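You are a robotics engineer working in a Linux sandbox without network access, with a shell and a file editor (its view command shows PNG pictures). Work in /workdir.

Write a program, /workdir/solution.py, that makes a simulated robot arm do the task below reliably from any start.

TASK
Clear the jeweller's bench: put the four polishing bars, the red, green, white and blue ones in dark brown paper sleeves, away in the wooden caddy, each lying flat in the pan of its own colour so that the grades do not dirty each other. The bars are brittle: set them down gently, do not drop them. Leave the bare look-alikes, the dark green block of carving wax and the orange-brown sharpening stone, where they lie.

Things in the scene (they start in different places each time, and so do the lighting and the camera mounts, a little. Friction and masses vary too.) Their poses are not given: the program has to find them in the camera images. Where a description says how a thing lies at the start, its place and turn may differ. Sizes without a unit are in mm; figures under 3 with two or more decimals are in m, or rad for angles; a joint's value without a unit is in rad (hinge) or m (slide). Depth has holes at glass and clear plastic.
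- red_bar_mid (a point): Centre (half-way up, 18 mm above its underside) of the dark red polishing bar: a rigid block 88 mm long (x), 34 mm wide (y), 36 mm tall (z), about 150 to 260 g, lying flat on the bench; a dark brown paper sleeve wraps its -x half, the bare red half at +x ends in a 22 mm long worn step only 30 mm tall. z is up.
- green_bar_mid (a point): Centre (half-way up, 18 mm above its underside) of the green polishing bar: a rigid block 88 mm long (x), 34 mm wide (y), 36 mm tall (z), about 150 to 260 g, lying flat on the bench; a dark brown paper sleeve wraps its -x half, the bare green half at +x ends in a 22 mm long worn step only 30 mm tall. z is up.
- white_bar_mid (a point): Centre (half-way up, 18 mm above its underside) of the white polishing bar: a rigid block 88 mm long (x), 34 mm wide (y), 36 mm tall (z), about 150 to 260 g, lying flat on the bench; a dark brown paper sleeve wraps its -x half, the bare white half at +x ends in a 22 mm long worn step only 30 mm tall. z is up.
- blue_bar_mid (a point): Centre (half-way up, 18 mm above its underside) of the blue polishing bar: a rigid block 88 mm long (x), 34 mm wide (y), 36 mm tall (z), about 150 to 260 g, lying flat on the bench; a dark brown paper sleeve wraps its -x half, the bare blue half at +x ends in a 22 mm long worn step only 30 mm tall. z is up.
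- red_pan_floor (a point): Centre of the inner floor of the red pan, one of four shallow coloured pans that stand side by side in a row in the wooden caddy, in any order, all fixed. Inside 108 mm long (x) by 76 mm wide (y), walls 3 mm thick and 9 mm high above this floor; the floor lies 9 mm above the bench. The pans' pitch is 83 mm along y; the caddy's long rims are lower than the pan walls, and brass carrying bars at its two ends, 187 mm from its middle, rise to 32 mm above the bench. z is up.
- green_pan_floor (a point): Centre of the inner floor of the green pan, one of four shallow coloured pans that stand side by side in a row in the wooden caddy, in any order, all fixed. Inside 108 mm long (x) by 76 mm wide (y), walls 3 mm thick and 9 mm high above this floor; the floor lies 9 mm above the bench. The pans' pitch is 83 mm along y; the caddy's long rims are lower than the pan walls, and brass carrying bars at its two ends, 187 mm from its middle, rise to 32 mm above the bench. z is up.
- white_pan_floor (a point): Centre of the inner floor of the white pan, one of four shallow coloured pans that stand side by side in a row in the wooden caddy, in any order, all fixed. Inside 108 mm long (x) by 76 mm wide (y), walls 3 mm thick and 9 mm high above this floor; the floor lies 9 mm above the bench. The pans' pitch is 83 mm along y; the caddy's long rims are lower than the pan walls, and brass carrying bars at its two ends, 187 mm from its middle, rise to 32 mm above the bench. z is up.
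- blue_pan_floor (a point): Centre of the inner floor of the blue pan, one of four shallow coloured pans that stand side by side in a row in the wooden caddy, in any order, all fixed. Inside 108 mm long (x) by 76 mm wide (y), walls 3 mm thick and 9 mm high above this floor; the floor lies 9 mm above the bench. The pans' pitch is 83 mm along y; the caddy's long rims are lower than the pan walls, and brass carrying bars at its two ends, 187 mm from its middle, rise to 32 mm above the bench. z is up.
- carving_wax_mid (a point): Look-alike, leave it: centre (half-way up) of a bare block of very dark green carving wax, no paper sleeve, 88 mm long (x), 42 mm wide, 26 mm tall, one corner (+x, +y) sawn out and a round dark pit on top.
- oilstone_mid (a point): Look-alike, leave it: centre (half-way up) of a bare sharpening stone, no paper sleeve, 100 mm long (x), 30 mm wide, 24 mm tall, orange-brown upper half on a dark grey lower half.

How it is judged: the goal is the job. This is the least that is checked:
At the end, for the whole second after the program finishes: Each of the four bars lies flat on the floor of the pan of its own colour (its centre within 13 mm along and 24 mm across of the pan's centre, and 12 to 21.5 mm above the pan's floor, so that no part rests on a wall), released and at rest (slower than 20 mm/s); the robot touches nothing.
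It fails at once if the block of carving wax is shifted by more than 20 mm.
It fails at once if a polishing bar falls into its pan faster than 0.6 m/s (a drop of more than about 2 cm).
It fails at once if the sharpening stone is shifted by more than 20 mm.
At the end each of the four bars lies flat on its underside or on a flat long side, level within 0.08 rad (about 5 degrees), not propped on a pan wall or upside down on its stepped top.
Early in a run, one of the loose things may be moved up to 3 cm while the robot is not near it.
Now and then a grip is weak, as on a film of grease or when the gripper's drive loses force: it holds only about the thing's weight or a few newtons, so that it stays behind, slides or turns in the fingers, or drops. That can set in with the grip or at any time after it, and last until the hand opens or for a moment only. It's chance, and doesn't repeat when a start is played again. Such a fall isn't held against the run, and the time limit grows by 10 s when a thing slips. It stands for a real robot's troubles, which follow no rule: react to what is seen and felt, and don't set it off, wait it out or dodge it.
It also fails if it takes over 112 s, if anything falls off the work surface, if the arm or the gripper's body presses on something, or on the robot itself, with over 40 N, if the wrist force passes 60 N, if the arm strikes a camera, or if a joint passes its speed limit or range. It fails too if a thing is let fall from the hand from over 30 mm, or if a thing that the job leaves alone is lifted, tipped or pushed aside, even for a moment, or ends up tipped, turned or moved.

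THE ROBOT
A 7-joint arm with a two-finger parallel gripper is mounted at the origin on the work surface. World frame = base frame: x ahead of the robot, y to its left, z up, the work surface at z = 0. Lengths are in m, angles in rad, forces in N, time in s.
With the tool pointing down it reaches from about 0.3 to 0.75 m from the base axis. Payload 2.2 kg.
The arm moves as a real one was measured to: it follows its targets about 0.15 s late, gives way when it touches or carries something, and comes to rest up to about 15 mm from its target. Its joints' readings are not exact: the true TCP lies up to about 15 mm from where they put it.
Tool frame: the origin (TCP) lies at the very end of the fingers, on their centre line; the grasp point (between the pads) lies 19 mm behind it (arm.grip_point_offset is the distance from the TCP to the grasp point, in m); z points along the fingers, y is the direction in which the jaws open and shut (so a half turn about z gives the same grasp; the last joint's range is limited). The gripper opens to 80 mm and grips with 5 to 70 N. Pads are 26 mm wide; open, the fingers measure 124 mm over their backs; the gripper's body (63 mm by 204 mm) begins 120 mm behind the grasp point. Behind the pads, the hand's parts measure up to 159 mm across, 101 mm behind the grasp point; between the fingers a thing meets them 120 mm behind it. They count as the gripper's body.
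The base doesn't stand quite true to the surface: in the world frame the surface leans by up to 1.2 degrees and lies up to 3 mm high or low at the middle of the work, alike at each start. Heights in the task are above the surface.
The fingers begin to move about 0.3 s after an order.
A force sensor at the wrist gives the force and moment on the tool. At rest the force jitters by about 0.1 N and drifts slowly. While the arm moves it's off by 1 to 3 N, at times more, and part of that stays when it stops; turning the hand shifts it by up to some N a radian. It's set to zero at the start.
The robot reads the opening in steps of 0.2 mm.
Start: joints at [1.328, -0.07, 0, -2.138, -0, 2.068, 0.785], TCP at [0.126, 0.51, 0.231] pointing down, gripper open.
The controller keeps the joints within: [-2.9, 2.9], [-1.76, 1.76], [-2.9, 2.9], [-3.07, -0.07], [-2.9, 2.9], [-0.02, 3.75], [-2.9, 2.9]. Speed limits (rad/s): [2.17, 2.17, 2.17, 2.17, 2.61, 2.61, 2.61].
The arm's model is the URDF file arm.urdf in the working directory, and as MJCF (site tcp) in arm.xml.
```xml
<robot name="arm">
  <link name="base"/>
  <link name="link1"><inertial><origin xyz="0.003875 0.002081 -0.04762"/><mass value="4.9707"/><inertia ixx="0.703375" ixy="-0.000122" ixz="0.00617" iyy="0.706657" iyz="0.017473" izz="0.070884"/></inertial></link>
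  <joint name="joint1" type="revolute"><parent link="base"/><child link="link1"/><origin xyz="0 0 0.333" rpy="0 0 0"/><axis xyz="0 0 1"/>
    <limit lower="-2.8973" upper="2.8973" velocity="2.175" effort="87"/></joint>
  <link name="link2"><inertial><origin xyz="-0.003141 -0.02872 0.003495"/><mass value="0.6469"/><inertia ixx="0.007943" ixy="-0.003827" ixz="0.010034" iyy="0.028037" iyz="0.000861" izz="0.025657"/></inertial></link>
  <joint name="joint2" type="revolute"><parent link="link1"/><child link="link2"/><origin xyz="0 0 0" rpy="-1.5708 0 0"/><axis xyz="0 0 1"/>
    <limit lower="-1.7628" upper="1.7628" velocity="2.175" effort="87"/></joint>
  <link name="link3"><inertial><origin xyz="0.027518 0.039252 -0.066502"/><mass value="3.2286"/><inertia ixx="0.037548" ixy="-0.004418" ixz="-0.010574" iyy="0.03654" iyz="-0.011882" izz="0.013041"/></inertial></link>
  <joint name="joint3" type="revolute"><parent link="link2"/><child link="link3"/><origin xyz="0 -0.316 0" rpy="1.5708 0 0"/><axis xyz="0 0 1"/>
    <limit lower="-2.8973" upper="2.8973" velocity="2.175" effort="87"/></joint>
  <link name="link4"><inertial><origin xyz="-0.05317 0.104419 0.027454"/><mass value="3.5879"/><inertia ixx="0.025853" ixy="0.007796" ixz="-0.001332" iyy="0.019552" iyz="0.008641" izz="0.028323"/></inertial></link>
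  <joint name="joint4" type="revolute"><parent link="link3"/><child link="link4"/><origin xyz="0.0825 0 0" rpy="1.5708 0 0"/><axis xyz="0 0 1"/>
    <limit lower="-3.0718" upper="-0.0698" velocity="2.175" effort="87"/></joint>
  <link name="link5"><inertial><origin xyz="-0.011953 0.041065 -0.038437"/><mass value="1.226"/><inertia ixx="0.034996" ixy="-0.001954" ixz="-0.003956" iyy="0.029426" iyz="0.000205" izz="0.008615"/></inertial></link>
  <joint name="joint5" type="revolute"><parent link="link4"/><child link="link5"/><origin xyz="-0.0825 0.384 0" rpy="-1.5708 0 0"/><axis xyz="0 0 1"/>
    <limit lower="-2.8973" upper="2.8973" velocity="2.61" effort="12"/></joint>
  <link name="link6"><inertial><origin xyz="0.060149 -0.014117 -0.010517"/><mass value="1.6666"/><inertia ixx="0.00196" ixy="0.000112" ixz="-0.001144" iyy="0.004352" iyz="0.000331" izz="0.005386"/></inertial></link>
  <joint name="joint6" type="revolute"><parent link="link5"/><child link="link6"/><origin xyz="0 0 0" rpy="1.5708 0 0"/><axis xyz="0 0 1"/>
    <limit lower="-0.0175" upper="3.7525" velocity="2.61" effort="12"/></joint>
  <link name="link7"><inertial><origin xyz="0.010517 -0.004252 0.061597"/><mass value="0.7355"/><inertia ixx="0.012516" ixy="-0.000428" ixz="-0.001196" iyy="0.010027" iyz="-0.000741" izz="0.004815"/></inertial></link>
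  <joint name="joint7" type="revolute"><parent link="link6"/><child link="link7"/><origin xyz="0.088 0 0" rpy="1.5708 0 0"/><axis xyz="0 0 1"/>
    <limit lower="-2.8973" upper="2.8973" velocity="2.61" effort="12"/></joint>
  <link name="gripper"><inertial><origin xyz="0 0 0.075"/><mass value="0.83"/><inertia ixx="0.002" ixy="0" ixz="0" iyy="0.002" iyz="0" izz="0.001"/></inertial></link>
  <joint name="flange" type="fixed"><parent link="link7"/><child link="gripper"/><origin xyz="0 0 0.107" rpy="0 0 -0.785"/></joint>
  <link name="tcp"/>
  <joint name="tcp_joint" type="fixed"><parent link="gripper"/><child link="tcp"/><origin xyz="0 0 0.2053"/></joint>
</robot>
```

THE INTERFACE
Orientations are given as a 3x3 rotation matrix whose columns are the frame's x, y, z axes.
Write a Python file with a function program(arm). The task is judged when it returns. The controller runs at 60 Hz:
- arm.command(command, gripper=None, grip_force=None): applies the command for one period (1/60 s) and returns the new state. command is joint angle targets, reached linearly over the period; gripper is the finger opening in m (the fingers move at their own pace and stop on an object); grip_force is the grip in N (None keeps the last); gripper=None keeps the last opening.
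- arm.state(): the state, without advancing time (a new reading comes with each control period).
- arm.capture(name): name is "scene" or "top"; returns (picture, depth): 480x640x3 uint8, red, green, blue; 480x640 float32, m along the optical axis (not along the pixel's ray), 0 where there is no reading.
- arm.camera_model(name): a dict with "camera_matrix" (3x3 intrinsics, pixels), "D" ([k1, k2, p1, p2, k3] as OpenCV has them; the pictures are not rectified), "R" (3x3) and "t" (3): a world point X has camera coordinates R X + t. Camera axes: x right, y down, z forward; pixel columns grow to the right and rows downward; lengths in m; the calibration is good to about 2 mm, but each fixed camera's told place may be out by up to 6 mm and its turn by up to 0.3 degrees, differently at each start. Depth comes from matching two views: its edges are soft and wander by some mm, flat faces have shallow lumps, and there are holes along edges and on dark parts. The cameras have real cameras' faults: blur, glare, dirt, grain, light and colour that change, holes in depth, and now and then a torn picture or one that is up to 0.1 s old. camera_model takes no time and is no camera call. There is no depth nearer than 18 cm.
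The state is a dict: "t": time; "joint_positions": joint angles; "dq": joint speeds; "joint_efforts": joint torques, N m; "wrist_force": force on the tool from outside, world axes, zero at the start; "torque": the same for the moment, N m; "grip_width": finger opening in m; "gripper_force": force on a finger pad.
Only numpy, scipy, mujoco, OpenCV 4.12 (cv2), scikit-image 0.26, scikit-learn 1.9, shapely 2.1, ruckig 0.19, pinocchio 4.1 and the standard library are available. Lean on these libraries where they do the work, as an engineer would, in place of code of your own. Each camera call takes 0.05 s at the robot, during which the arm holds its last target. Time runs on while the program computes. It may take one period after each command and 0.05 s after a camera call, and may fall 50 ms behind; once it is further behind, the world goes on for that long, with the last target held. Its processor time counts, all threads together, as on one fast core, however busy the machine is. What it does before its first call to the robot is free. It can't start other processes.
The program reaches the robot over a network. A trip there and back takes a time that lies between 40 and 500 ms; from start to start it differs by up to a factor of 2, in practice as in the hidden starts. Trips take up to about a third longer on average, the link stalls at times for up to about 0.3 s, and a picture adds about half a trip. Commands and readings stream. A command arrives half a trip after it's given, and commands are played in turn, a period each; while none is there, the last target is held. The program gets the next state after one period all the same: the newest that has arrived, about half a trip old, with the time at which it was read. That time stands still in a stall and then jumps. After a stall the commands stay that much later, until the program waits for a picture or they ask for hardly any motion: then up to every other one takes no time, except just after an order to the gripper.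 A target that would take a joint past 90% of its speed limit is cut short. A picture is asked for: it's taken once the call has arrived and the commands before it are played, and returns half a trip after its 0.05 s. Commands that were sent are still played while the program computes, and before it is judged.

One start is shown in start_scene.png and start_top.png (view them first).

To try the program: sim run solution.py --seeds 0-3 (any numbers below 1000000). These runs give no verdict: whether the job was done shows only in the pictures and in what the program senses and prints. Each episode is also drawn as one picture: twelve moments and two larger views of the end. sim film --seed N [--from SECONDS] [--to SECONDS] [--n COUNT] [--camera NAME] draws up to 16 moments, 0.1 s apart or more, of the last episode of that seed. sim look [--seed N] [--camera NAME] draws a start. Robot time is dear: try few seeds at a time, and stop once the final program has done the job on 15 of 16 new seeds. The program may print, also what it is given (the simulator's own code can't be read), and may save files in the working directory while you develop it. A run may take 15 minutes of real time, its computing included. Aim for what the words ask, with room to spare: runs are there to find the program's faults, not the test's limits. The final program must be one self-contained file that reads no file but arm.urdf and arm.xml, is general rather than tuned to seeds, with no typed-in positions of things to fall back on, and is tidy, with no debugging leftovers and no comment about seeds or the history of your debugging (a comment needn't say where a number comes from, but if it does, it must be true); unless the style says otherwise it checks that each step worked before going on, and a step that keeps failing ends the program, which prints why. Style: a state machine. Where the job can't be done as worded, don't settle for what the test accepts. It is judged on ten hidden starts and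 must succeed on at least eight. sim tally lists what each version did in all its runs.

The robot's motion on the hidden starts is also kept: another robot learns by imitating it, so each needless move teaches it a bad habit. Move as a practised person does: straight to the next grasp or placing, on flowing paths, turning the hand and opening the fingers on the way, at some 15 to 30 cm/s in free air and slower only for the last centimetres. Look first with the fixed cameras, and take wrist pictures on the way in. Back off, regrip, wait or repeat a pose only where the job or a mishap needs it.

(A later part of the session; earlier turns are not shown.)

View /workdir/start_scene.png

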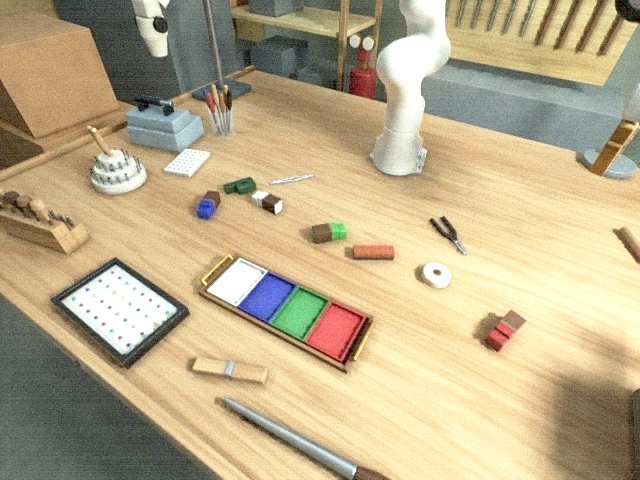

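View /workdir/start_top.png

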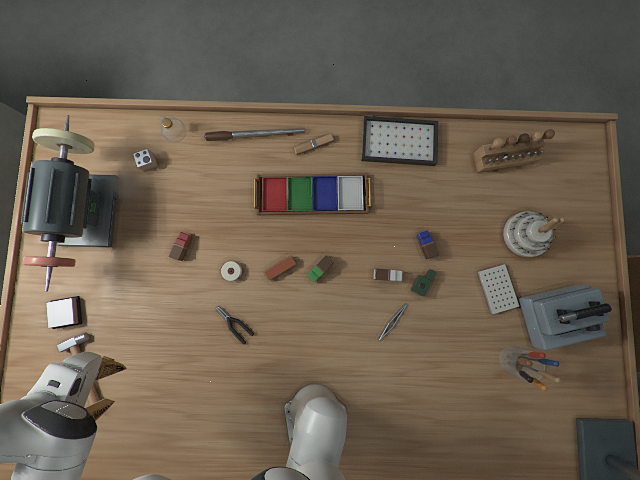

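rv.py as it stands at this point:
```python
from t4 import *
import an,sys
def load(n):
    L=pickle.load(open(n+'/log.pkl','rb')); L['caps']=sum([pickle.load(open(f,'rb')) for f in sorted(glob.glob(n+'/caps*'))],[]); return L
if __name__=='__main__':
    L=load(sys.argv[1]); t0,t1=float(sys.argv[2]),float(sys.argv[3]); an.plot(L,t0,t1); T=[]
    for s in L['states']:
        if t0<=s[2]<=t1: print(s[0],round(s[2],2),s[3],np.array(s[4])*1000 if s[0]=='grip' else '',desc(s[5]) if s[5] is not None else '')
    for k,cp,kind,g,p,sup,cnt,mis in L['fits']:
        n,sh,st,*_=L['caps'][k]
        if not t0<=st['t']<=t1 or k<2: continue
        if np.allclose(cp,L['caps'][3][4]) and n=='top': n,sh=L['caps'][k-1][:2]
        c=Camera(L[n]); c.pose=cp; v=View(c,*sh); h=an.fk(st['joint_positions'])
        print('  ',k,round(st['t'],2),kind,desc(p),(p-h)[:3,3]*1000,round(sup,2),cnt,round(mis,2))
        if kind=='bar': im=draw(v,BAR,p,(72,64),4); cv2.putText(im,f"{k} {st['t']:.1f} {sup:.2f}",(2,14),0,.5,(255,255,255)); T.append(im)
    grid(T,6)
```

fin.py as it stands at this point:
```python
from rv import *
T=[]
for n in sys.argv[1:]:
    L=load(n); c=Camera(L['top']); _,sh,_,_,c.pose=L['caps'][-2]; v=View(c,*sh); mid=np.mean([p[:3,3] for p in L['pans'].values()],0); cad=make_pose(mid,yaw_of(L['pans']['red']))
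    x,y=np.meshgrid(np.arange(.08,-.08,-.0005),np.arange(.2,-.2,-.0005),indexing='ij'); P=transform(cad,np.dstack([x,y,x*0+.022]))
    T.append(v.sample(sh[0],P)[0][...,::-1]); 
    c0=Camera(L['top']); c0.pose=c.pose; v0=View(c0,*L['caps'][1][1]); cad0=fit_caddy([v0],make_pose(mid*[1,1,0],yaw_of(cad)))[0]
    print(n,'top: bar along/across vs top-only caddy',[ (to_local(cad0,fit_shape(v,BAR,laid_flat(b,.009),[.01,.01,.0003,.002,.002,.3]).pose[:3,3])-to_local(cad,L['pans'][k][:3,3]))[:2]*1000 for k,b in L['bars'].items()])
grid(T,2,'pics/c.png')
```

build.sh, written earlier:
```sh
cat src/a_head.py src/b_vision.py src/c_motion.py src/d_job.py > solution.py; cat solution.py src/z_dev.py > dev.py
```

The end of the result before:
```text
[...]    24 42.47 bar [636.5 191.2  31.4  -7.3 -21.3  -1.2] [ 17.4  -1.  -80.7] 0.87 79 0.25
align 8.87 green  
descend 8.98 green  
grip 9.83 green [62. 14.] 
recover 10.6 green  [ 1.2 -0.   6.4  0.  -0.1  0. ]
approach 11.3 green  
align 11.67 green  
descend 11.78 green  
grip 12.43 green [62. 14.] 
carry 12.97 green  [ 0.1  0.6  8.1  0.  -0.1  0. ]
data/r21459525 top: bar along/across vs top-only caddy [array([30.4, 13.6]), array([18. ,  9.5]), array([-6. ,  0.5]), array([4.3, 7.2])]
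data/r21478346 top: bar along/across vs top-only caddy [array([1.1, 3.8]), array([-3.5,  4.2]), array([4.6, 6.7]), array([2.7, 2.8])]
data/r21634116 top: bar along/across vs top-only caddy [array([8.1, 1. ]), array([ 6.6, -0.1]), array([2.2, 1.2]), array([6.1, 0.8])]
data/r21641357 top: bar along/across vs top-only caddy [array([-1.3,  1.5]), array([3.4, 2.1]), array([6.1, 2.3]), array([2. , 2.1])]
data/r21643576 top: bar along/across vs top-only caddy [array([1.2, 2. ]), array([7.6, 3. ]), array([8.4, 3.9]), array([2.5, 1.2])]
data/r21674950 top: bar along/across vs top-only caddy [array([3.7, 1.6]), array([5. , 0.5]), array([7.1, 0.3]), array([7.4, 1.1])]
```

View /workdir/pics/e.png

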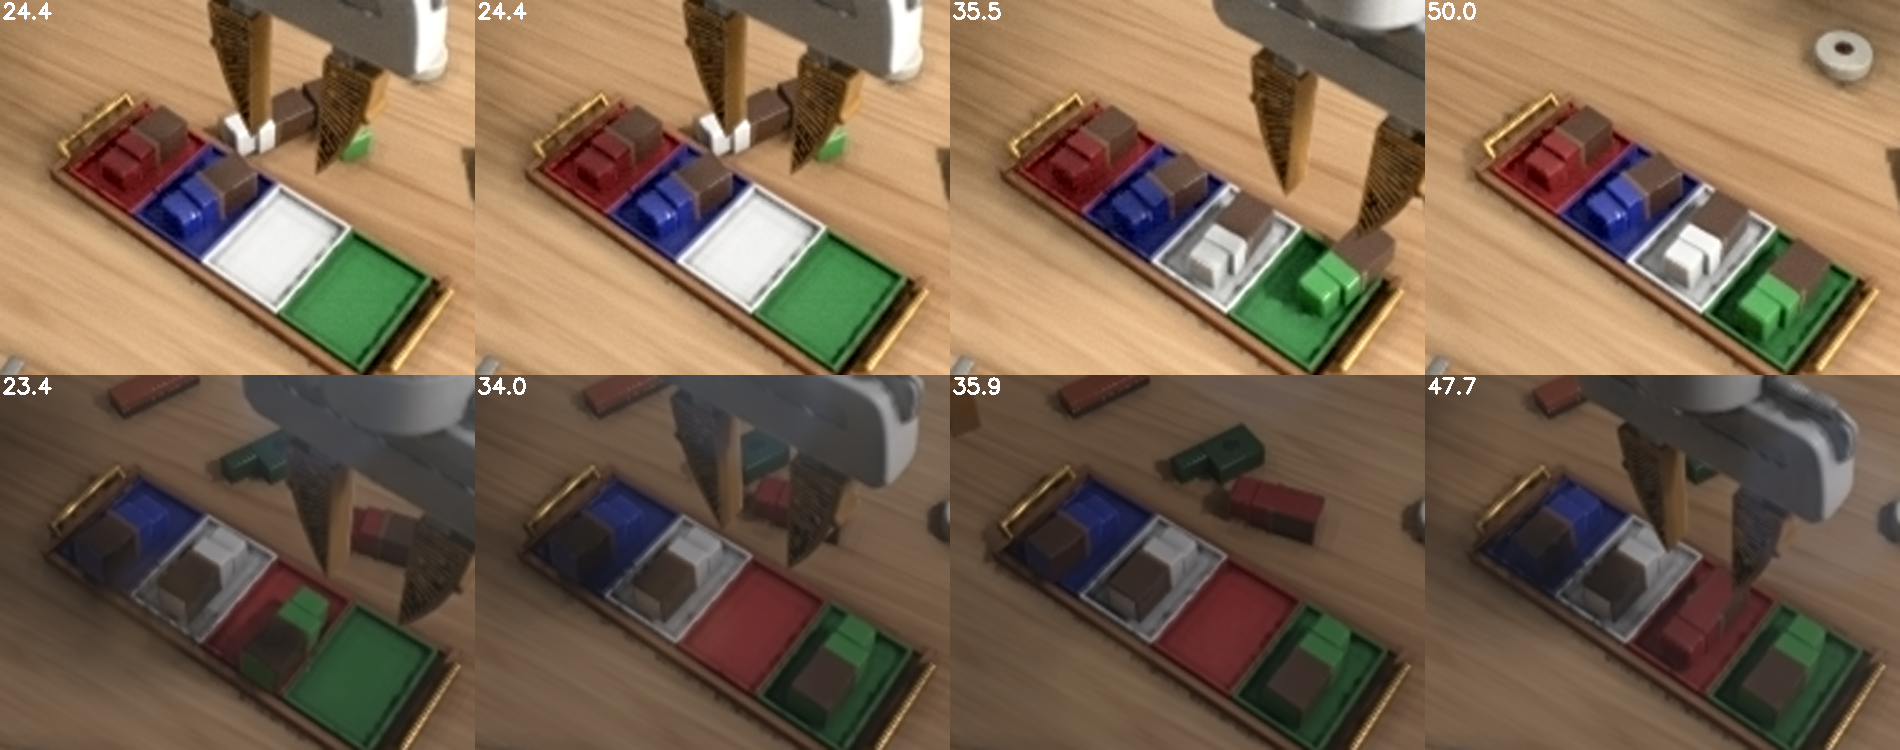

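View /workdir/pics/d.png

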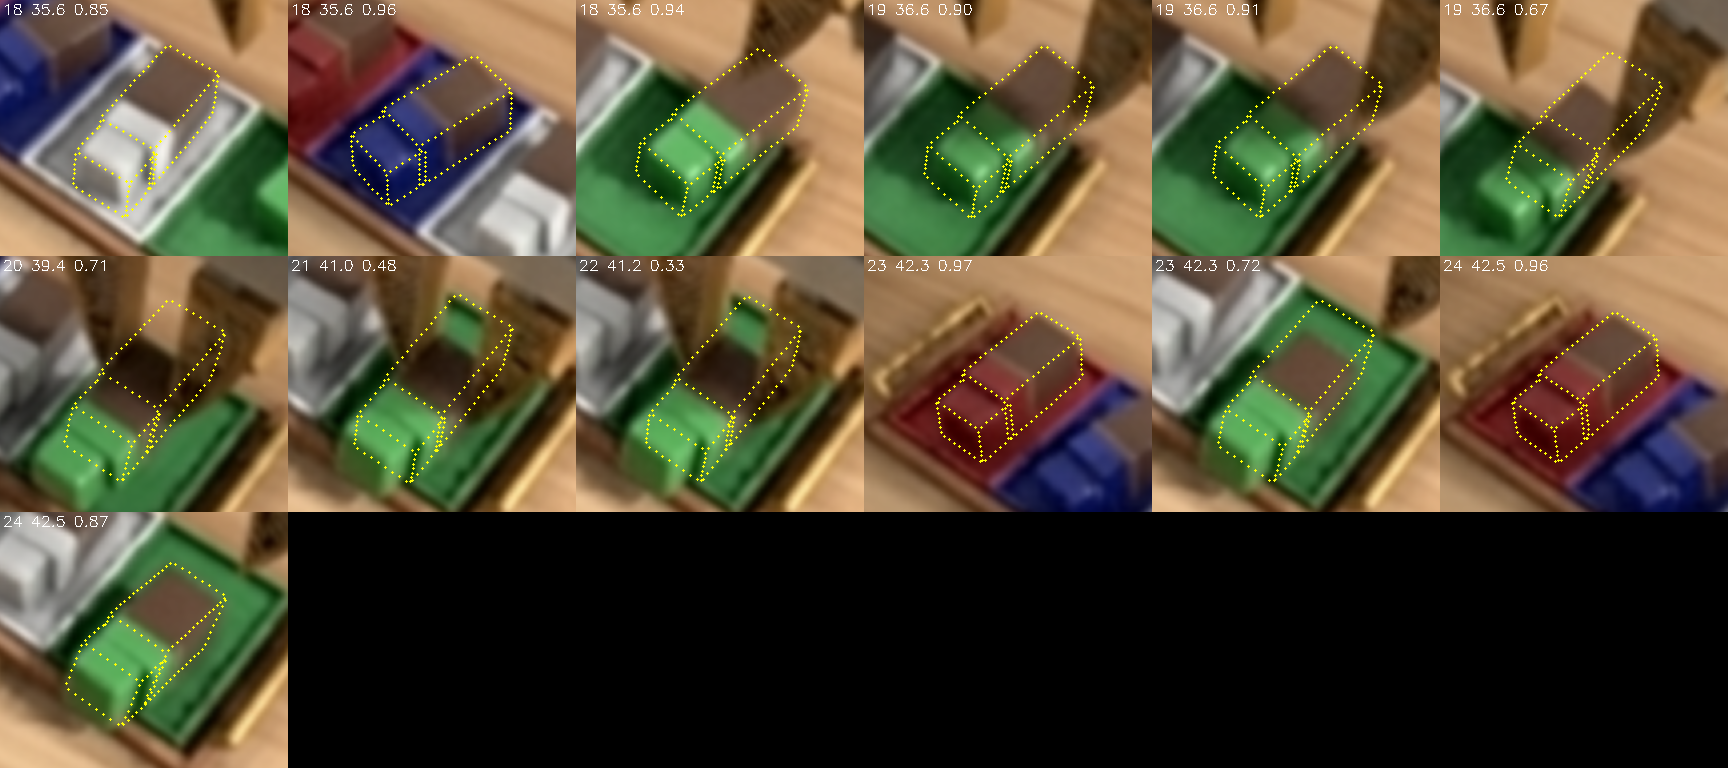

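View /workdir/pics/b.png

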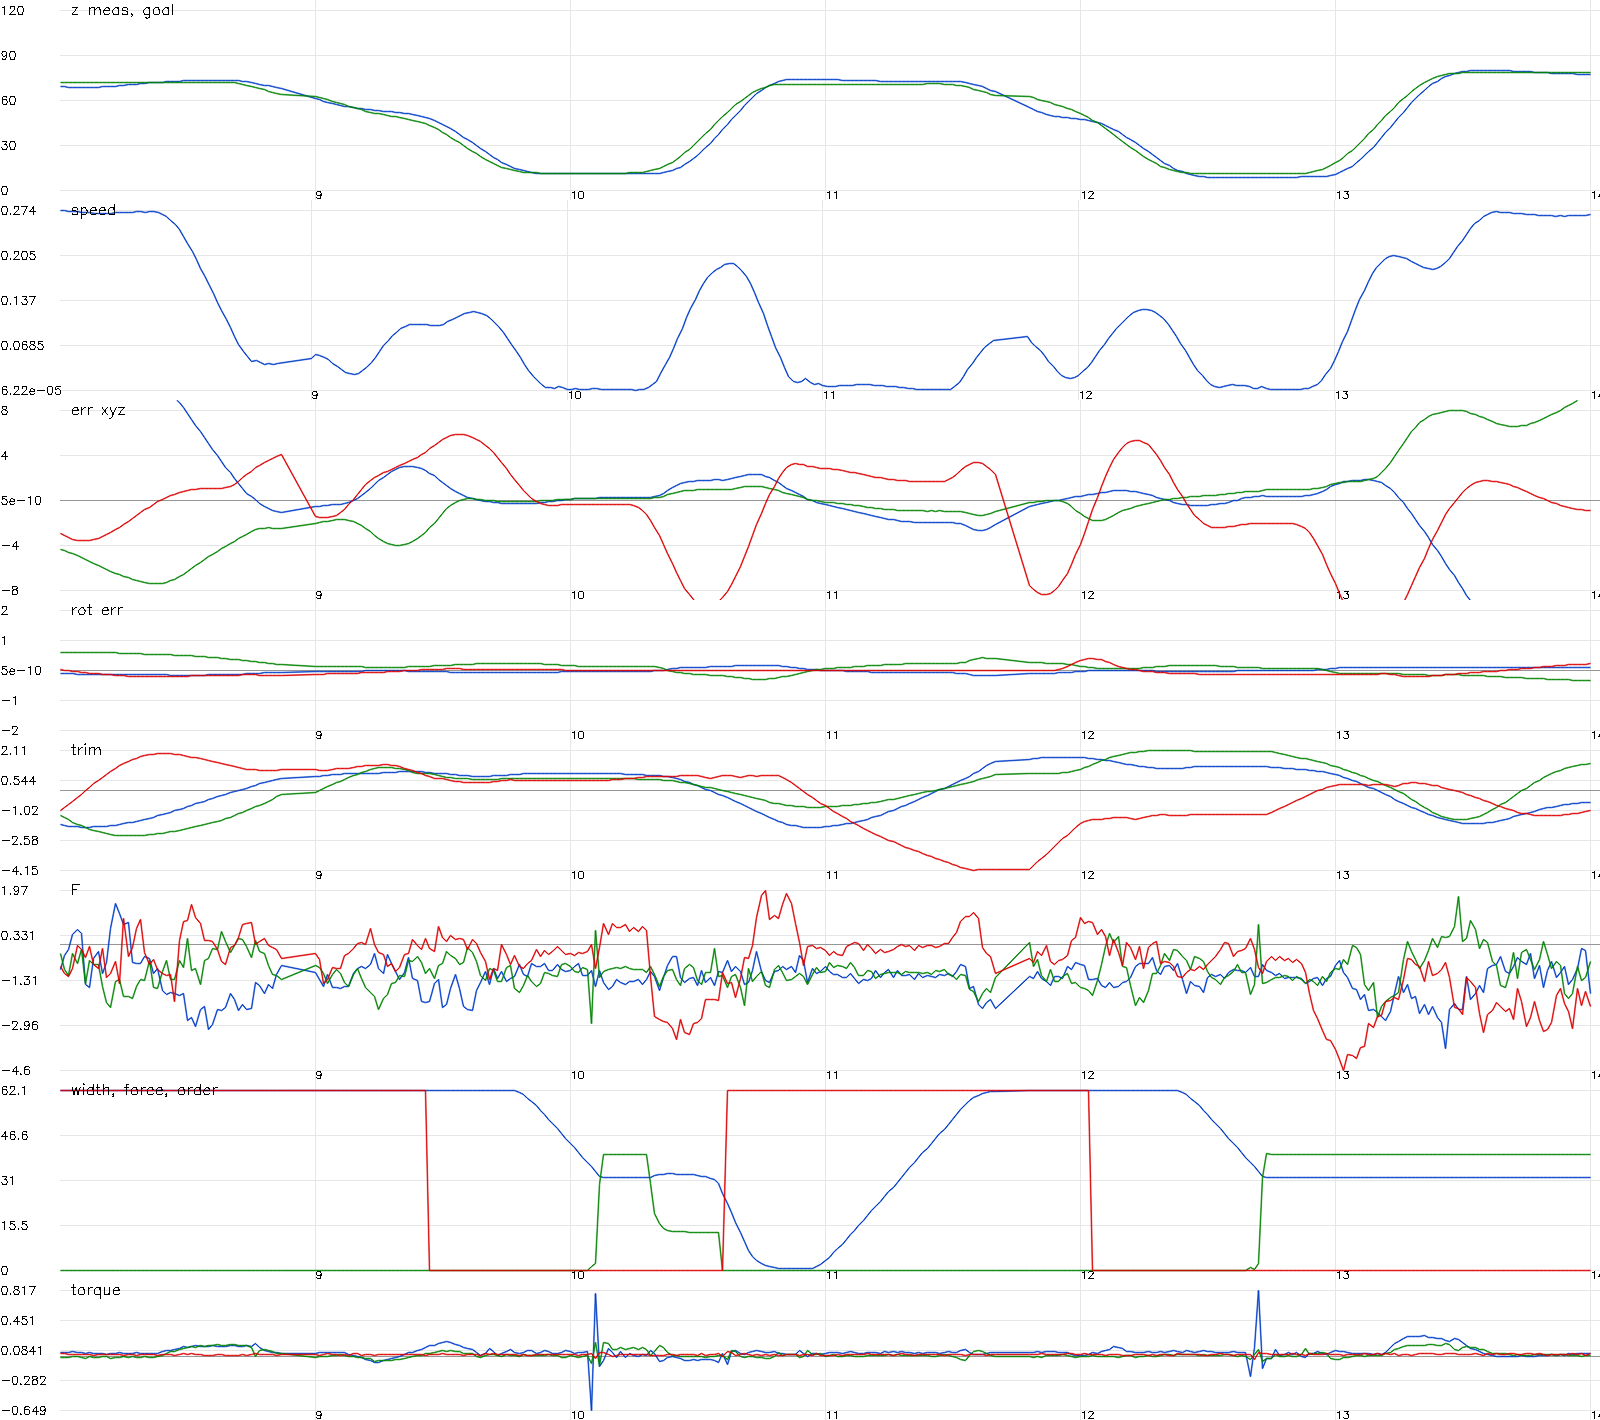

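```bash
cd /workdir; cat > truth.py <<'E'
from rv import *
A=[]
for n in sys.argv[1:]:
    L=load(n); c=Camera(L['top']); nm,sh,_,_,c.pose=L['caps'][-2]
    if nm!='top': continue
    v=View(c,*sh); v0=View(c,*L['caps'][1][1]); out=[]
    def edge(view,pose,x0,z,w):
        xs=x0+np.arange(-.011,.0111,.00025); P=transform(pose,lattice(xs,np.linspace(-w,w,9),[z]).reshape(len(xs),9,3)); t=view.sample(view.tones,P)[0].mean(1)[:,1:]
        g=np.linalg.norm(gaussian_filter1d(t,6,axis=0,order=1),axis=1); return xs[g.argmax()]
    pc=np.median([(edge(v0,p,.057,.009,.025)+edge(v0,p,-.057,.009,.025))/2 for p in L['pans'].values()])
    for k,b in L['bars'].items():
        p=L['pans'][k]; l=np.linalg.inv(p)@b; s=-np.sign(l[0,0]); e=edge(v,p@make_pose([0,l[1,3],0]),l[0,3]+s*.044,.036,.009)-s*.044
        out.append((s,(e-pc)*1000,l[0,3]*1000)); A.append(out[-1])
    print(n,round(pc*1000,1),np.array(out).ravel())
A=np.array(A)
for s in (1,-1): w=A[:,0]==s; print(s,w.sum(),A[w,1:].mean(0),A[w,1:].std(0),np.median(A[w,1]-A[w,2]))
E
python truth.py data/r205* data/r206* data/r216*; python fin.py data/r216* >/dev/null
```

View /workdir/pics/c.png

```text
data/r20585492 -1.1 [ 1.   6.2  1.1 -1.   3.3 -0.2  1.   1.1  1.  -1.   3.   2. ]
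data/r20591196 -0.1 [ 1.   6.   0.6  1.   5.8  0.1 -1.   1.3  0.4  1.   6.2 -0.6]
data/r20622268 -0.7 [-1.   1.1 -0.9 -1.   1.   0.   1.   0.1  0.1  1.   7.   1.8]
data/r20636209 -0.6 [-1.   4.9  2.8  1.   9.7  3.1 -1.   2.9  1.   1.   2.8  3.2]
data/r21634116 -1.9 [-1.   4.7  2.8 -1.   3.2  0.5  1.   7.9  1.7 -1.   4.1  0.6]
data/r21641357 -0.8 [-1.   0.5 -2.6 -1.   3.1  1.8 -1.   4.2  3.4  1.   7.4  1.4]
data/r21643576 -0.7 [-1.   1.7 -0.3 -1.  -0.3  2.7 -1.   5.5  1.8  1.   8.3  0.3]
data/r21674950 0.6 [-1.   4.4  1.2 -1.  -6.2  2.4 -1.   3.4  1.  -1.   4.6  3.2]
1 12 [5.7 1.2] [2.8 1.1] 5.5000000000000115
-1 20 [2.5 1.2] [2.5 1.5] 1.9687500000000089
```

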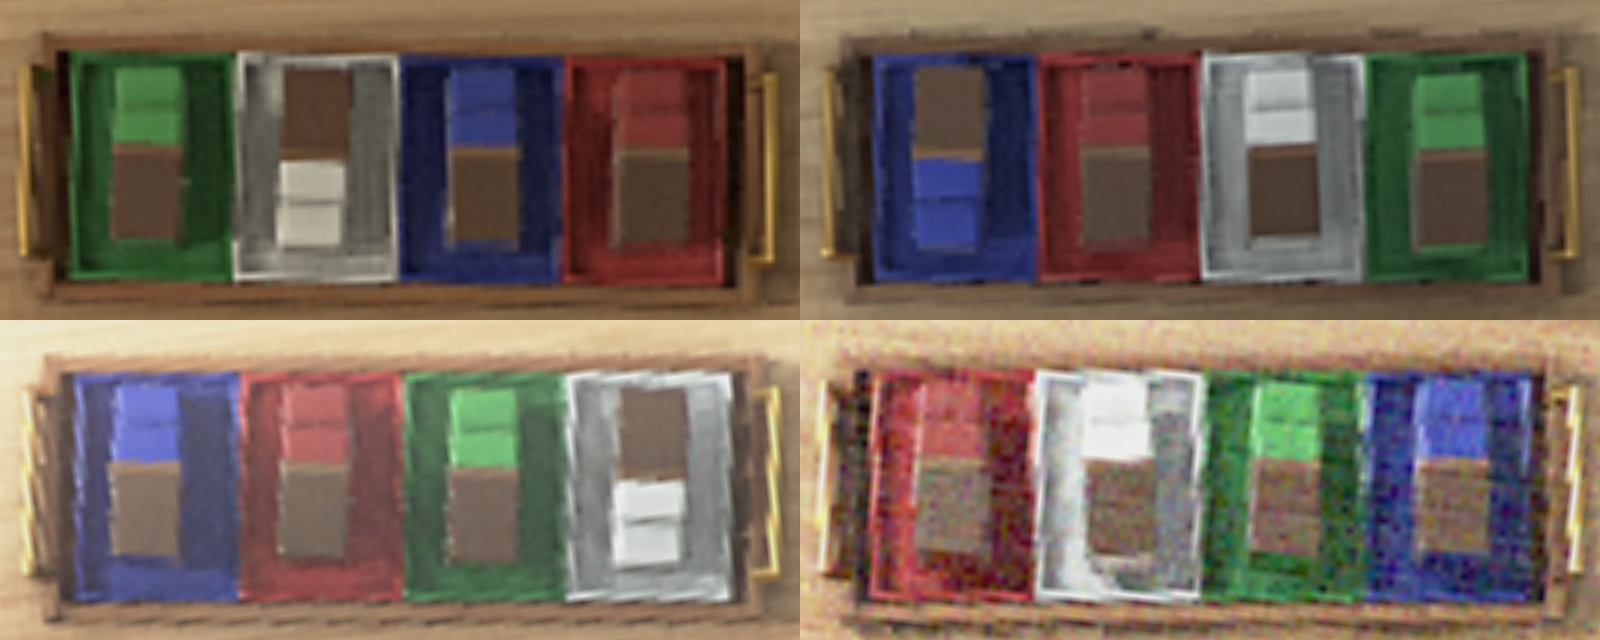

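```bash
cd /workdir && wc -l src/*.py && cat src/a_head.py src/b_vision.py
```

```bash
cd /workdir && cat src/c_motion.py
```

```bash
cd /workdir && cat src/d_job.py; cat src/z_dev.py; cat build.sh
```

```text
  176 src/a_head.py
  348 src/b_vision.py
  227 src/c_motion.py
  526 src/d_job.py
   33 src/y_inject.py
   34 src/z_dev.py
 1344 total
"""Put the four polishing bars into the pans of their own colours.

Both fixed cameras survey the bench. Every pose is then expressed in the scene camera's frame,
levelled so that the bench is z = 0. On the way in to each grasp and each placing the scene camera
measures the fingers and the bar in one picture, which cancels the errors of the joint readings
and of the camera's calibration. A state machine (class Job) runs the work and checks each step.
"""
import os

os.environ.setdefault("OPENBLAS_NUM_THREADS", "1")

import itertools
from collections import Counter, deque
from dataclasses import dataclass

import cv2
import mujoco
import numpy as np
import ruckig
from scipy.ndimage import gaussian_filter1d
from scipy.optimize import linear_sum_assignment
from scipy.spatial import ConvexHull
from scipy.spatial.transform import Rotation
from sklearn.gaussian_process import GaussianProcessRegressor
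from sklearn.gaussian_process.kernels import RBF, ConstantKernel

cv2.setNumThreads(1)

PERIOD = 1 / 60
COLOURS = ("red", "green", "white", "blue")

# Sizes, m.
BAR_LENGTH, BAR_WIDTH, BAR_HEIGHT = 0.088, 0.034, 0.036
STEP_LENGTH, STEP_DEPTH = 0.022, 0.006
BAR_HALF = np.array([BAR_LENGTH, BAR_WIDTH, BAR_HEIGHT]) / 2
PAN_LENGTH, PAN_WIDTH, PAN_WALL, PAN_PITCH = 0.108, 0.076, 0.003, 0.083
PAN_FLOOR, PAN_RIM = 0.009, 0.018
PAN_PLACES = (np.arange(4) - 1.5) * PAN_PITCH
CADDY_LENGTH, CADDY_WIDTH = 0.374, 0.130
PAD_WIDTH = 0.026
# Height above the tips and thickness of a finger; corners of one quarter of the gripper's body.
FINGER_PROFILE = np.array([[0.0, 0.002], [0.038, 0.021], [0.080, 0.036], [0.120, 0.0395],
                           [0.141, 0.030]])
BODY_CORNERS = np.array([[0.020, 0.070, 0.139], [0.014, 0.099, 0.139], [0.0155, 0.102, 0.165],
                         [0.021, 0.075, 0.208], [0.017, 0.094, 0.208]])
REACH = (0.25, 0.78)


class Failure(Exception):
    """The job cannot go on; the message says why."""


# ---------------------------------------------------------------------------------- geometry

def make_pose(position, yaw=0.0, pitch=0.0, roll=0.0):
    pose = np.eye(4)
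    pose[:3, :3] = Rotation.from_euler("ZYX", [yaw, pitch, roll]).as_matrix()
    pose[:3, 3] = position
    return pose


def transform(pose, points):
    return points @ pose[:3, :3].T + pose[:3, 3]


def to_local(pose, points):
    return (points - pose[:3, 3]) @ pose[:3, :3]


def yaw_of(pose):
    return np.arctan2(pose[1, 0], pose[0, 0])


def yaw_near(pose, yaw):
    """The pose's yaw, within half a turn of the given one."""
    return yaw + (yaw_of(pose) - yaw + np.pi) % (2 * np.pi) - np.pi


def pitch_of(pose):
    return -np.arcsin(np.clip(pose[2, 0], -1, 1))


def half_turns(angle):
    """The angle, brought into +-90 degrees by whole half turns."""
    return (angle + np.pi / 2) % np.pi - np.pi / 2


def unit(vectors):
    return vectors / np.linalg.norm(vectors, axis=-1, keepdims=True)


def lattice(*axes):
    return np.array(list(itertools.product(*axes)), float)


def planar_match(source, target, weights=None):
    """The shift and turn on the bench that best takes the source points to the target points."""
    a, b = (points[:, 0] + 1j * points[:, 1] for points in (source, target))
    a_mid, b_mid = np.average(a, weights=weights), np.average(b, weights=weights)
    yaw = np.angle(np.average((b - b_mid) * np.conj(a - a_mid), weights=weights))
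    shift = b_mid - a_mid * np.exp(1j * yaw)
    return make_pose([shift.real, shift.imag, 0], yaw)


class Shape:
    """Convex parts, with sample points on their faces and edges up to the height top."""

    def __init__(self, parts, spacing, top=np.inf):
        hulls = [ConvexHull(part) for part in parts]
        self.planes = [np.unique(hull.equations.round(6), axis=0) for hull in hulls]
        faces, edges = [], []
        for hull, planes in zip(hulls, self.planes):
            faces += [self._face_samples(hull, planes, plane, spacing) for plane in planes]
            edges += self._edge_samples(hull, spacing)
        faces, edges = np.vstack(faces), np.vstack(edges)
        self.face_points, self.face_normals = np.hsplit(faces[faces[:, 2] < top], 2)
        self.edge_points, self.edge_axes, *self.edge_normals = np.hsplit(edges[edges[:, 2] < top], 4)

    @staticmethod
    def _face_samples(hull, planes, plane, spacing, inset=0.004):
        normal = plane[:3]
        corners = hull.points[abs(hull.points @ normal + plane[3]) < 1e-5]
        first = unit(np.cross(normal, np.eye(3)[np.argmin(abs(normal))]))
        count = np.ceil(np.ptp(corners, axis=0).max() / spacing / 2)
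        steps = np.arange(-count, count + 1) * spacing
        points = corners.mean(0) + lattice(steps, steps) @ [first, np.cross(normal, first)]
        margin = np.where(planes[:, :3] @ normal > 0.9, 1e-5, -inset)
        points = points[(points @ planes[:, :3].T + planes[:, 3] < margin).all(1)]
        return np.hstack([points, np.tile(normal, (len(points), 1))])

    @staticmethod
    def _edge_samples(hull, spacing):
        rows = []
        for i, neighbours in enumerate(hull.neighbors):
            for j in neighbours[neighbours > i]:
                normals = hull.equations[[i, j], :3]
                if normals[0] @ normals[1] > 0.9999:
                    continue
                a, b = hull.points[np.intersect1d(hull.simplices[i], hull.simplices[j])]
                count = int(np.linalg.norm(b - a) / (0.7 * spacing))
                rows += [np.r_[a + (b - a) * (k + 0.5) / count, unit(b - a), normals.ravel()]
                         for k in range(count)]
        return rows

    def hides(self, points, eye, margin):
        """Which points lie behind the shape, grown by margin; all in the shape's own frame."""
        hidden = np.zeros(len(points), bool)
        for planes in self.planes:
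            outside = points @ planes[:, :3].T + planes[:, 3] - margin
            rate = (eye - points) @ planes[:, :3].T + 1e-12
            crossing = -outside / rate
            enter = np.where(rate < 0, crossing, 0).max(1).clip(0)
            leave = np.where(rate > 0, crossing, 1).min(1)
            hidden |= enter < leave
        return hidden


def bar_shape():
    x, y, z = BAR_HALF
    return Shape([lattice([-x, x - STEP_LENGTH], [-y, y], [-z, z]),
                  lattice([x - STEP_LENGTH - 0.004, x], [-y, y], [-z, z - STEP_DEPTH])], 0.006)


def hand_shape(opening):
    """The fingers, in a frame at their tips whose z points back to the wrist."""
    fingers = [np.array([[x * PAD_WIDTH / 2, side * (opening / 2 + back * thickness), height]
                         for height, thickness in FINGER_PROFILE
                         for x in (-1, 1) for back in (0, 1)]) for side in (-1, 1)]
    body = np.vstack([lattice([-x, x], [-y, y], [height]) for x, y, height in BODY_CORNERS])
    return Shape(fingers + [body], 0.009, top=0.185)


BAR = bar_shape()
HANDS = [hand_shape(opening) for opening in np.arange(41) * 0.002]


# ------------------------------------------------------------------------------------ vision

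class Camera:
    def __init__(self, model):
        self.matrix, self.distortion = np.array(model["camera_matrix"]), np.array(model["D"])
        self.pose = np.eye(4)
        self.pose[:3, :3] = np.transpose(model["R"])
        self.pose[:3, 3] = -self.pose[:3, :3] @ model["t"]
        pixels = np.dstack(np.meshgrid(np.arange(3.5, 640, 8), np.arange(3.5, 480, 8)))
        rays = cv2.undistortPoints(pixels.reshape(-1, 1, 2), self.matrix, self.distortion)
        rays = np.dstack([rays.reshape(pixels.shape), np.ones(pixels.shape[:2])])
        self.rays = cv2.resize(rays.astype(np.float32), (640, 480))

    @property
    def eye(self):
        return self.pose[:3, 3]

    def project(self, points):
        """Pixel columns, rows and depths of world points."""
        x, y, depth = np.moveaxis(to_local(self.pose, points), -1, 0)
        x, y = x / depth, y / depth
        k1, k2, p1, p2, k3 = self.distortion
        r2 = x * x + y * y
        gain = 1 + r2 * (k1 + r2 * (k2 + r2 * k3)) + 2 * (p1 * y + p2 * x)
        (fx, _, cx), (_, fy, cy), _ = self.matrix
        return fx * (x * gain + p2 * r2) + cx, fy * (y * gain + p1 * r2) + cy, depth

    def level(self, depth):
        """Move the camera's frame so that the bench it sees becomes the plane z = 0."""
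        points = transform(self.pose, (self.rays[::5, ::5] * depth[::5, ::5, None]).reshape(-1, 3))
        points = points[within_reach(points) & (abs(points[:, 2]) < 0.03)]
        if len(points) < 500:
            raise Failure("a camera does not see the bench")
        middle = np.r_[points[:, :2].mean(0), 0]
        design = np.c_[points[:, :2] - middle[:2], np.ones(len(points))]
        plane = np.array([0, 0, np.median(points[:, 2])])
        for band in (0.010, 0.006, 0.004, 0.004):
            flat = abs(design @ plane - points[:, 2]) < band
            plane = np.linalg.lstsq(design[flat], points[flat, 2], rcond=None)[0]
        bench = make_pose(middle + [0, 0, plane[2]], pitch=-plane[0], roll=plane[1])
        self.pose = make_pose(middle) @ np.linalg.inv(bench) @ self.pose


def within_reach(points):
    squared = points[..., 0] ** 2 + points[..., 1] ** 2
    return (squared > REACH[0] ** 2) & (squared < REACH[1] ** 2) & (points[..., 0] > 0)


class View:
    """One picture with its depth, and the hand's pose by the joint readings at that moment."""

    def __init__(self, camera, picture, depth, hand=None):
        self.camera, self.hand = camera, hand
        self.picture = cv2.GaussianBlur(picture, (3, 3), 0.7)
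        self.tones = cv2.cvtColor(self.picture, cv2.COLOR_RGB2YCrCb).astype(np.float32)
        self.tones *= np.float32([1, 2, 2])
        self.depth = cv2.medianBlur(depth, 3)
        self.depth[self.depth <= 0] = np.nan

    def sample(self, image, points):
        """The image's values at world points (an array of rows of points), and their depths."""
        u, v, depth = self.camera.project(points)
        return cv2.remap(image, u.astype(np.float32), v.astype(np.float32), cv2.INTER_LINEAR,
                         borderMode=cv2.BORDER_REPLICATE), depth

    def depth_excess(self, points):
        """How far behind each point the surface seen there lies; NaN where there is no depth."""
        seen, expected = self.sample(self.depth, points[None])
        return (seen - expected)[0]

    def colours(self, points):
        return self.sample(self.picture, points[None])[0][0].astype(float)

    def cloud(self, ceiling, around=None, radius=0.13):
        """World points within reach and under the ceiling, without the smear at depth edges."""
        window = np.s_[:, :]
        if around is not None:
            box = np.r_[around[:2], 0] + lattice([-radius, radius], [-radius, radius], [0, 0.05])
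            u, v, _ = self.camera.project(box)
            u, v = u.astype(int).clip(0, 638), v.astype(int).clip(0, 478)
            window = np.s_[v.min():v.max() + 2, u.min():u.max() + 2]
        depth = self.depth[window]
        jump = cv2.morphologyEx(np.nan_to_num(depth), cv2.MORPH_GRADIENT, np.ones((3, 3)))
        points = cv2.transform(self.camera.rays[window] * depth[..., None], self.camera.pose[:3])
        return points[(jump < 0.026) & (abs(points[..., 2]) < ceiling) & within_reach(points)]


@dataclass
class Fit:
    pose: np.ndarray
    support: float = 0.0    # share of the face samples in view that the depth confirms
    count: int = 0          # number of those samples
    misfit: float = 1.0     # how ill faces and edges agree with the picture, 0 to 1

    @property
    def good(self):
        return self.support > 0.5 and self.count > 20


def edge_offsets(view, points, normals, reach, by_colour):
    """Distance along each normal to the strongest edge within reach, and a weight for it."""
    step = max(0.001, reach / 10)
    offsets = np.arange(-reach - 0.003, reach + 0.0031, step)
    probes = points[:, None] + offsets[:, None] * normals[:, None]
    profiles = view.sample(view.tones if by_colour else view.depth, probes)[0]
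    slope = np.nan_to_num(gaussian_filter1d(profiles, 0.0013 / step, axis=1, order=1)) / step
    strength = np.linalg.norm(slope, axis=2) / 6000 if by_colour else slope / 4
    peak = (strength * np.exp(-0.5 * (offsets / reach) ** 2)).argmax(1)
    weight = strength[np.arange(len(peak)), peak].clip(0, 1) ** 2
    return offsets[peak], weight * (abs(offsets[peak]) <= reach)


def best_start(view, guess, starts, faces, outline, outward):
    """The start that best puts the faces on the surface seen, and the outline on its rim."""
    faces, few = faces[::1 + len(faces) // 60], np.s_[::1 + len(outline) // 45]
    probes = [faces, (outline - 0.005 * outward)[few], (outline + 0.005 * outward)[few]]
    poses = guess @ starts
    points = np.vstack(probes) @ poses[:, :3, :3].mT + poses[:, None, :3, 3]
    seen, expected = view.sample(view.depth, points)
    on, inside, outside = np.hsplit(np.nan_to_num(seen - expected, nan=-1),
                                    np.cumsum([len(faces), len(probes[1])]))
    rim = ((outside - inside) / 0.03).clip(0, 1) * (abs(inside) < 0.05)
    return poses[(np.exp(-(on / 0.007) ** 2).mean(1) + rim.mean(1)).argmax()]


def fit_shape(view, shape, guess, spread, starts=None, hand=None):
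    """Refine a shape's pose by its faces' depth, its outline in depth and its edges in colour.

    spread is the doubt in the guess: three shifts and three turns, in the shape's own axes.
    starts are moves of the guess, in the same axes, to try first.
    hand is the (shape, pose) of a gripper that may hide part of it.
    """
    eye = to_local(guess, view.camera.eye)

    def in_sight(points, margin):
        clear = ~shape.hides(points, eye, -0.001)
        if hand is not None:
            hand_points = to_local(hand[1], transform(guess, points))
            clear &= ~hand[0].hides(hand_points, to_local(hand[1], view.camera.eye), margin)
        return clear

    facing = (unit(eye - shape.face_points) * shape.face_normals).sum(1)
    seen = (facing > 0.25) & in_sight(shape.face_points, 0.006)
    faces, face_normals, facing = shape.face_points[seen], shape.face_normals[seen], facing[seen]
    sight = eye - shape.edge_points
    one, other = shape.edge_normals
    front_one, front_other = (sight * one).sum(1) > 0, (sight * other).sum(1) > 0
    outline = front_one != front_other
    crease = front_one & front_other & ((one * other).sum(1) < 0.7)
    across = unit(np.cross(sight, shape.edge_axes))
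    across *= np.sign((across * (one + other)).sum(1) + 1e-9)[:, None]
    outline &= ~shape.hides(shape.edge_points + 0.003 * across, eye, 0)
    seen = (outline | crease) & in_sight(shape.edge_points, 0.003)
    edges, across, outline = shape.edge_points[seen], across[seen], outline[seen]
    if min(len(faces), len(edges)) < 10:
        return Fit(guess)

    if starts is not None:
        start = best_start(view, guess, starts, faces, edges[outline], across[outline])
        return fit_shape(view, shape, start, spread, hand=hand)

    points, normals = np.vstack([faces, edges, edges]), np.vstack([face_normals, across, across])
    jacobian = np.hstack([normals, np.cross(points, normals)])
    noise = np.repeat([0.006, 0.008, 0.003], [len(faces), len(edges), len(edges)])
    prior = np.diag(np.asarray(spread, float) ** -2)
    pose, change = guess, np.zeros(6)
    for window, by_colour in ((0.011, 0), (0.007, 0), (0.005, 1), (0.004, 1), (0.003, 1)):
        placed, outward = transform(pose, edges), across @ pose[:3, :3].T
        excess = view.depth_excess(transform(pose, faces))
        free = ~(view.depth_excess(placed) < -0.012 - window)
        by_depth = edge_offsets(view, placed, outward, max(window, 0.007), False)
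        by_tone = edge_offsets(view, placed, outward, window, True) if by_colour else by_depth
        error = np.r_[-np.nan_to_num(excess) * facing, by_depth[0], by_tone[0]]
        weight = np.r_[abs(excess) < 0.006 + 1.5 * window, by_depth[1] * outline * free,
                       by_tone[1] * free * by_colour]
        step = np.zeros(6)
        for _ in range(3):
            robust = weight / noise ** 2 / (1 + ((error - jacobian @ step) / (window / 2)) ** 2)
            step = np.linalg.solve(jacobian.T * robust @ jacobian + prior,
                                   jacobian.T @ (robust * error) - prior @ change)
        change += step
        pose = guess @ make_pose(change[:3], *change[:2:-1])
    confirmed = (abs(excess) < 0.004 + 0.002 / facing)[excess > -0.02]
    misfit = np.average(np.minimum(abs(error) / 0.004, 1) ** 2, weights=weight + 1e-6)
    return Fit(pose, confirmed.sum() / max(len(confirmed), 1), len(confirmed), misfit)


def match_rectangles(cloud, evidence, size, cell, turns, count):
    """Places, yaws and scores of the rectangles best filled, and not ringed, by evidence."""
    half = np.asarray(size) / 2
    border = np.hypot(*half) + 5 * cell
    origin = cloud[:, :2].min(0) - border
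    shape = tuple(((cloud[:, :2].max(0) + border - origin) / cell).astype(int))
    index = np.ravel_multi_index(((cloud[:, :2] - origin) / cell + 0.5).astype(int).T, shape)
    total, number = (
        cv2.GaussianBlur(np.bincount(index, values, np.prod(shape)).reshape(shape).astype("f4"),
                         (3, 3), 0.7) for values in (evidence, None))
    field = total / np.maximum(number, 0.3)
    core = int(half.min() / cell) * 2 - 1
    centres = np.flatnonzero(cv2.blur(field, (core, core)) > 0.1)
    if not len(centres):
        return []

    def outline(margin):
        x, y = half + margin
        along, across = (np.linspace(-1, 1, 2 + int(side / cell)) * side for side in (x, y))
        return np.vstack([lattice(along, [-y, y]), lattice([-x, x], across)])

    inner, outer = np.vstack([outline(-cell), outline(-0.7 * half.min())]), outline(1.5 * cell)
    weights = np.r_[np.full(len(inner), 0.65 / len(inner)), np.full(len(outer), -0.35 / len(outer))]
    yaws = np.arange(turns) * np.pi / turns - np.pi / 2
    scores = []
    for yaw in yaws:
        cells = np.vstack([inner, outer]) @ make_pose(0, yaw)[:2, :2].T / cell
        offsets = cells.round().astype(int) @ [shape[1], 1]
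        scores.append(field.take(centres[:, None] + offsets, mode="clip") @ weights.astype("f4"))
    best, turn = np.max(scores, 0), np.argmax(scores, 0)
    places = origin + cell * np.transpose(np.unravel_index(centres, shape))
    found = []
    for _ in range(count):
        k = best.argmax()
        found.append((places[k], yaws[turn[k]], best[k]))
        best[np.linalg.norm(places - places[k], axis=1) < 2 * half.min()] = -1
    return found


def find_caddy(view):
    """The pose of the row of pans, on the bench under its middle, or None."""
    cloud = view.cloud(0.05)
    evidence = np.clip((cloud[:, 2] - 0.005) / 0.003, -1, 1)
    for place, yaw, score in match_rectangles(cloud, evidence, (CADDY_WIDTH, CADDY_LENGTH),
                                              0.010, 45, 1):
        if score > 0.5:
            return fit_caddy([view], make_pose([*place, 0], yaw))[0]
    return None


def fit_caddy(views, guess):
    """The caddy's pose from its pans' centres, and their mean misfit."""
    centres, doubt = map(np.concatenate, zip(*(pan_centres(view, guess) for view in views)))
    places = np.tile(lattice([0], PAN_PLACES, [0]), (len(views), 1))
    caddy = planar_match(places, centres, doubt ** -2)
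    misfit = np.linalg.norm((transform(caddy, places) - centres)[:, :2], axis=1)
    return caddy, np.average(misfit, weights=doubt ** -2)


def pan_centres(view, caddy, cell=0.0015):
    """The middle of each pan's patch of colour, at the height of the rims, and the doubt in it."""
    x, y = np.meshgrid(np.arange(-0.09, 0.09, cell), np.arange(-0.21, 0.21, cell), indexing="ij")
    points = transform(caddy, np.dstack([x, y, np.full_like(x, PAN_RIM)]))
    tones = view.sample(view.picture, points)[0] + np.float32(8)
    hues = np.moveaxis(tones, 2, 0) / sum(cv2.split(tones))
    floors = [(abs(x) < 0.035) & (abs(y - place) < 0.02) for place in PAN_PLACES]
    wood = [abs(x) > 0.075, abs(abs(x) - 0.063) < 0.003]
    nearest = np.argmin([sum((plane - np.median(plane[patch])) ** 2 for plane in hues)
                         for patch in floors + wood], 0)
    centres, doubt = [], []
    for k, (floor, place) in enumerate(zip(floors, PAN_PLACES)):
        mask = (((nearest == k) & (abs(y - place) < 0.065)) | floor).astype(np.uint8)
        labels = cv2.connectedComponents(cv2.morphologyEx(mask, cv2.MORPH_OPEN, np.ones((9, 9))))[1]
        patch = (labels == labels[floor][0]).astype(np.uint8)
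        hull = cv2.fillConvexPoly(patch, cv2.convexHull(cv2.findNonZero(patch)), 1) > 0
        area = hull.sum() * cell ** 2 / (PAN_PITCH * (PAN_LENGTH + 2 * PAN_WALL))
        centres.append(points[hull].mean(0))
        doubt.append(np.hypot(0.0015, 0.04 * (area - 1)))
    return np.array(centres), np.array(doubt)


def name_pans(views, caddy):
    """The pose of each colour's pan floor."""
    floors = [caddy @ make_pose([0, place, PAN_FLOOR]) for place in PAN_PLACES]
    patch = lattice(np.linspace(-0.035, 0.035, 6), np.linspace(-0.02, 0.02, 5), [0])
    tones = np.array([np.mean([np.median(view.colours(transform(floor, patch)), 0)
                               for view in views], 0) for floor in floors])
    red, green, blue = np.log(tones + 10).T
    likeness = [red - green, green - (red + blue) / 2, np.minimum(red, green), blue - red]
    pans = linear_sum_assignment(likeness, maximize=True)[1]
    return {colour: floors[pan] for colour, pan in zip(COLOURS, pans)}


# Logarithm of a bar's bare colour over that of its sleeve (red, green, blue).
BARE_OVER_SLEEVE = {"red": (0.32, -0.16, 0.0), "green": (-0.08, 0.62, 0.32),
                    "white": (0.72, 0.96, 1.15), "blue": (-0.35, -0.04, 0.82)}


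def half_tones(views, pose):
    """Logarithms of the colours of a block's +x half and -x half."""
    tones = []
    for view in views:
        halves = []
        for side in (1, -1):
            patch = transform(pose, lattice(side * np.linspace(0.008, 0.038, 7),
                                            [-0.009, 0, 0.009], [BAR_HALF[2] - 0.002]))
            seen = abs(view.depth_excess(patch)) < 0.014
            if seen.sum() >= 4:
                halves.append(np.log(np.median(view.colours(patch)[seen], 0) + 10))
        if len(halves) == 2:
            tones.append(halves)
    return np.mean(tones, 0) if tones else np.zeros((2, 3))


def find_blocks(cloud, count):
    """Rough poses and scores of things with a bar's outline and height."""
    if len(cloud) < 50:
        return []
    evidence = np.clip((cloud[:, 2] - 0.021) / 0.008, -1, 1)
    blocks = []
    for place, yaw, score in match_rectangles(cloud, evidence, 2 * BAR_HALF[:2], 0.004, 18, count):
        near = cloud[(abs(cloud[:, :2] - place) < BAR_HALF[0]).all(1)]
        top = to_local(make_pose([*place, 0], yaw), near)
        top = top[(abs(top[:, :2]) < BAR_HALF[:2] - 0.007).all(1)]
        if score < 0.35 or len(top) < 20:
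            continue
        slope, height = np.polyfit(top[:, 0], top[:, 2], 1)
        if height > BAR_HEIGHT - 0.008:
            pitch = -np.arctan(slope) if abs(slope) > 0.2 else 0.0
            middle = max(height + 0.001 - BAR_HALF[2] / np.cos(pitch), BAR_HALF[2])
            blocks.append((make_pose([*place, middle], yaw, pitch), score))
    return blocks


def name_bars(views, blocks):
    """Match blocks to colours by their two halves; +x of each pose is turned to the bare end."""
    if not blocks:
        return {}
    poses, scores = zip(*blocks)
    tones = np.array([half_tones(views, pose) for pose in poses])
    contrast = tones[:, 0] - tones[:, 1]
    along = contrast @ unit(np.array([BARE_OVER_SLEEVE[colour] for colour in COLOURS])).T
    bare, sleeve = (np.where(along[..., None] > 0, tones[:, [half]], tones[:, [1 - half]])
                    for half in (0, 1))
    plausible = sleeve[..., 0] > sleeve[..., 2] + 0.08
    green = COLOURS.index("green")
    plausible[:, green] &= bare[:, green, 1] > bare[:, green, 0] - 0.08
    likeness = plausible * abs(along) / np.hypot(np.linalg.norm(contrast, axis=1), 0.12)[:, None]
    merit = likeness ** 4 * np.array(scores)[:, None]
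    return {COLOURS[j]: poses[i] @ make_pose(0, np.pi * (along[i, j] < 0))
            for i, j in zip(*linear_sum_assignment(merit, maximize=True))
            if likeness[i, j] > 0.65}


def shows_underside(view, bar, colour):
    """Whether the bar's top face is bare from end to end: the sleeve leaves the underside free."""
    tones = half_tones([view], bar)
    usual = np.array(BARE_OVER_SLEEVE[colour])
    return tones.any() and abs((tones[0] - tones[1]) @ usual) < 0.2 * usual @ usual
```

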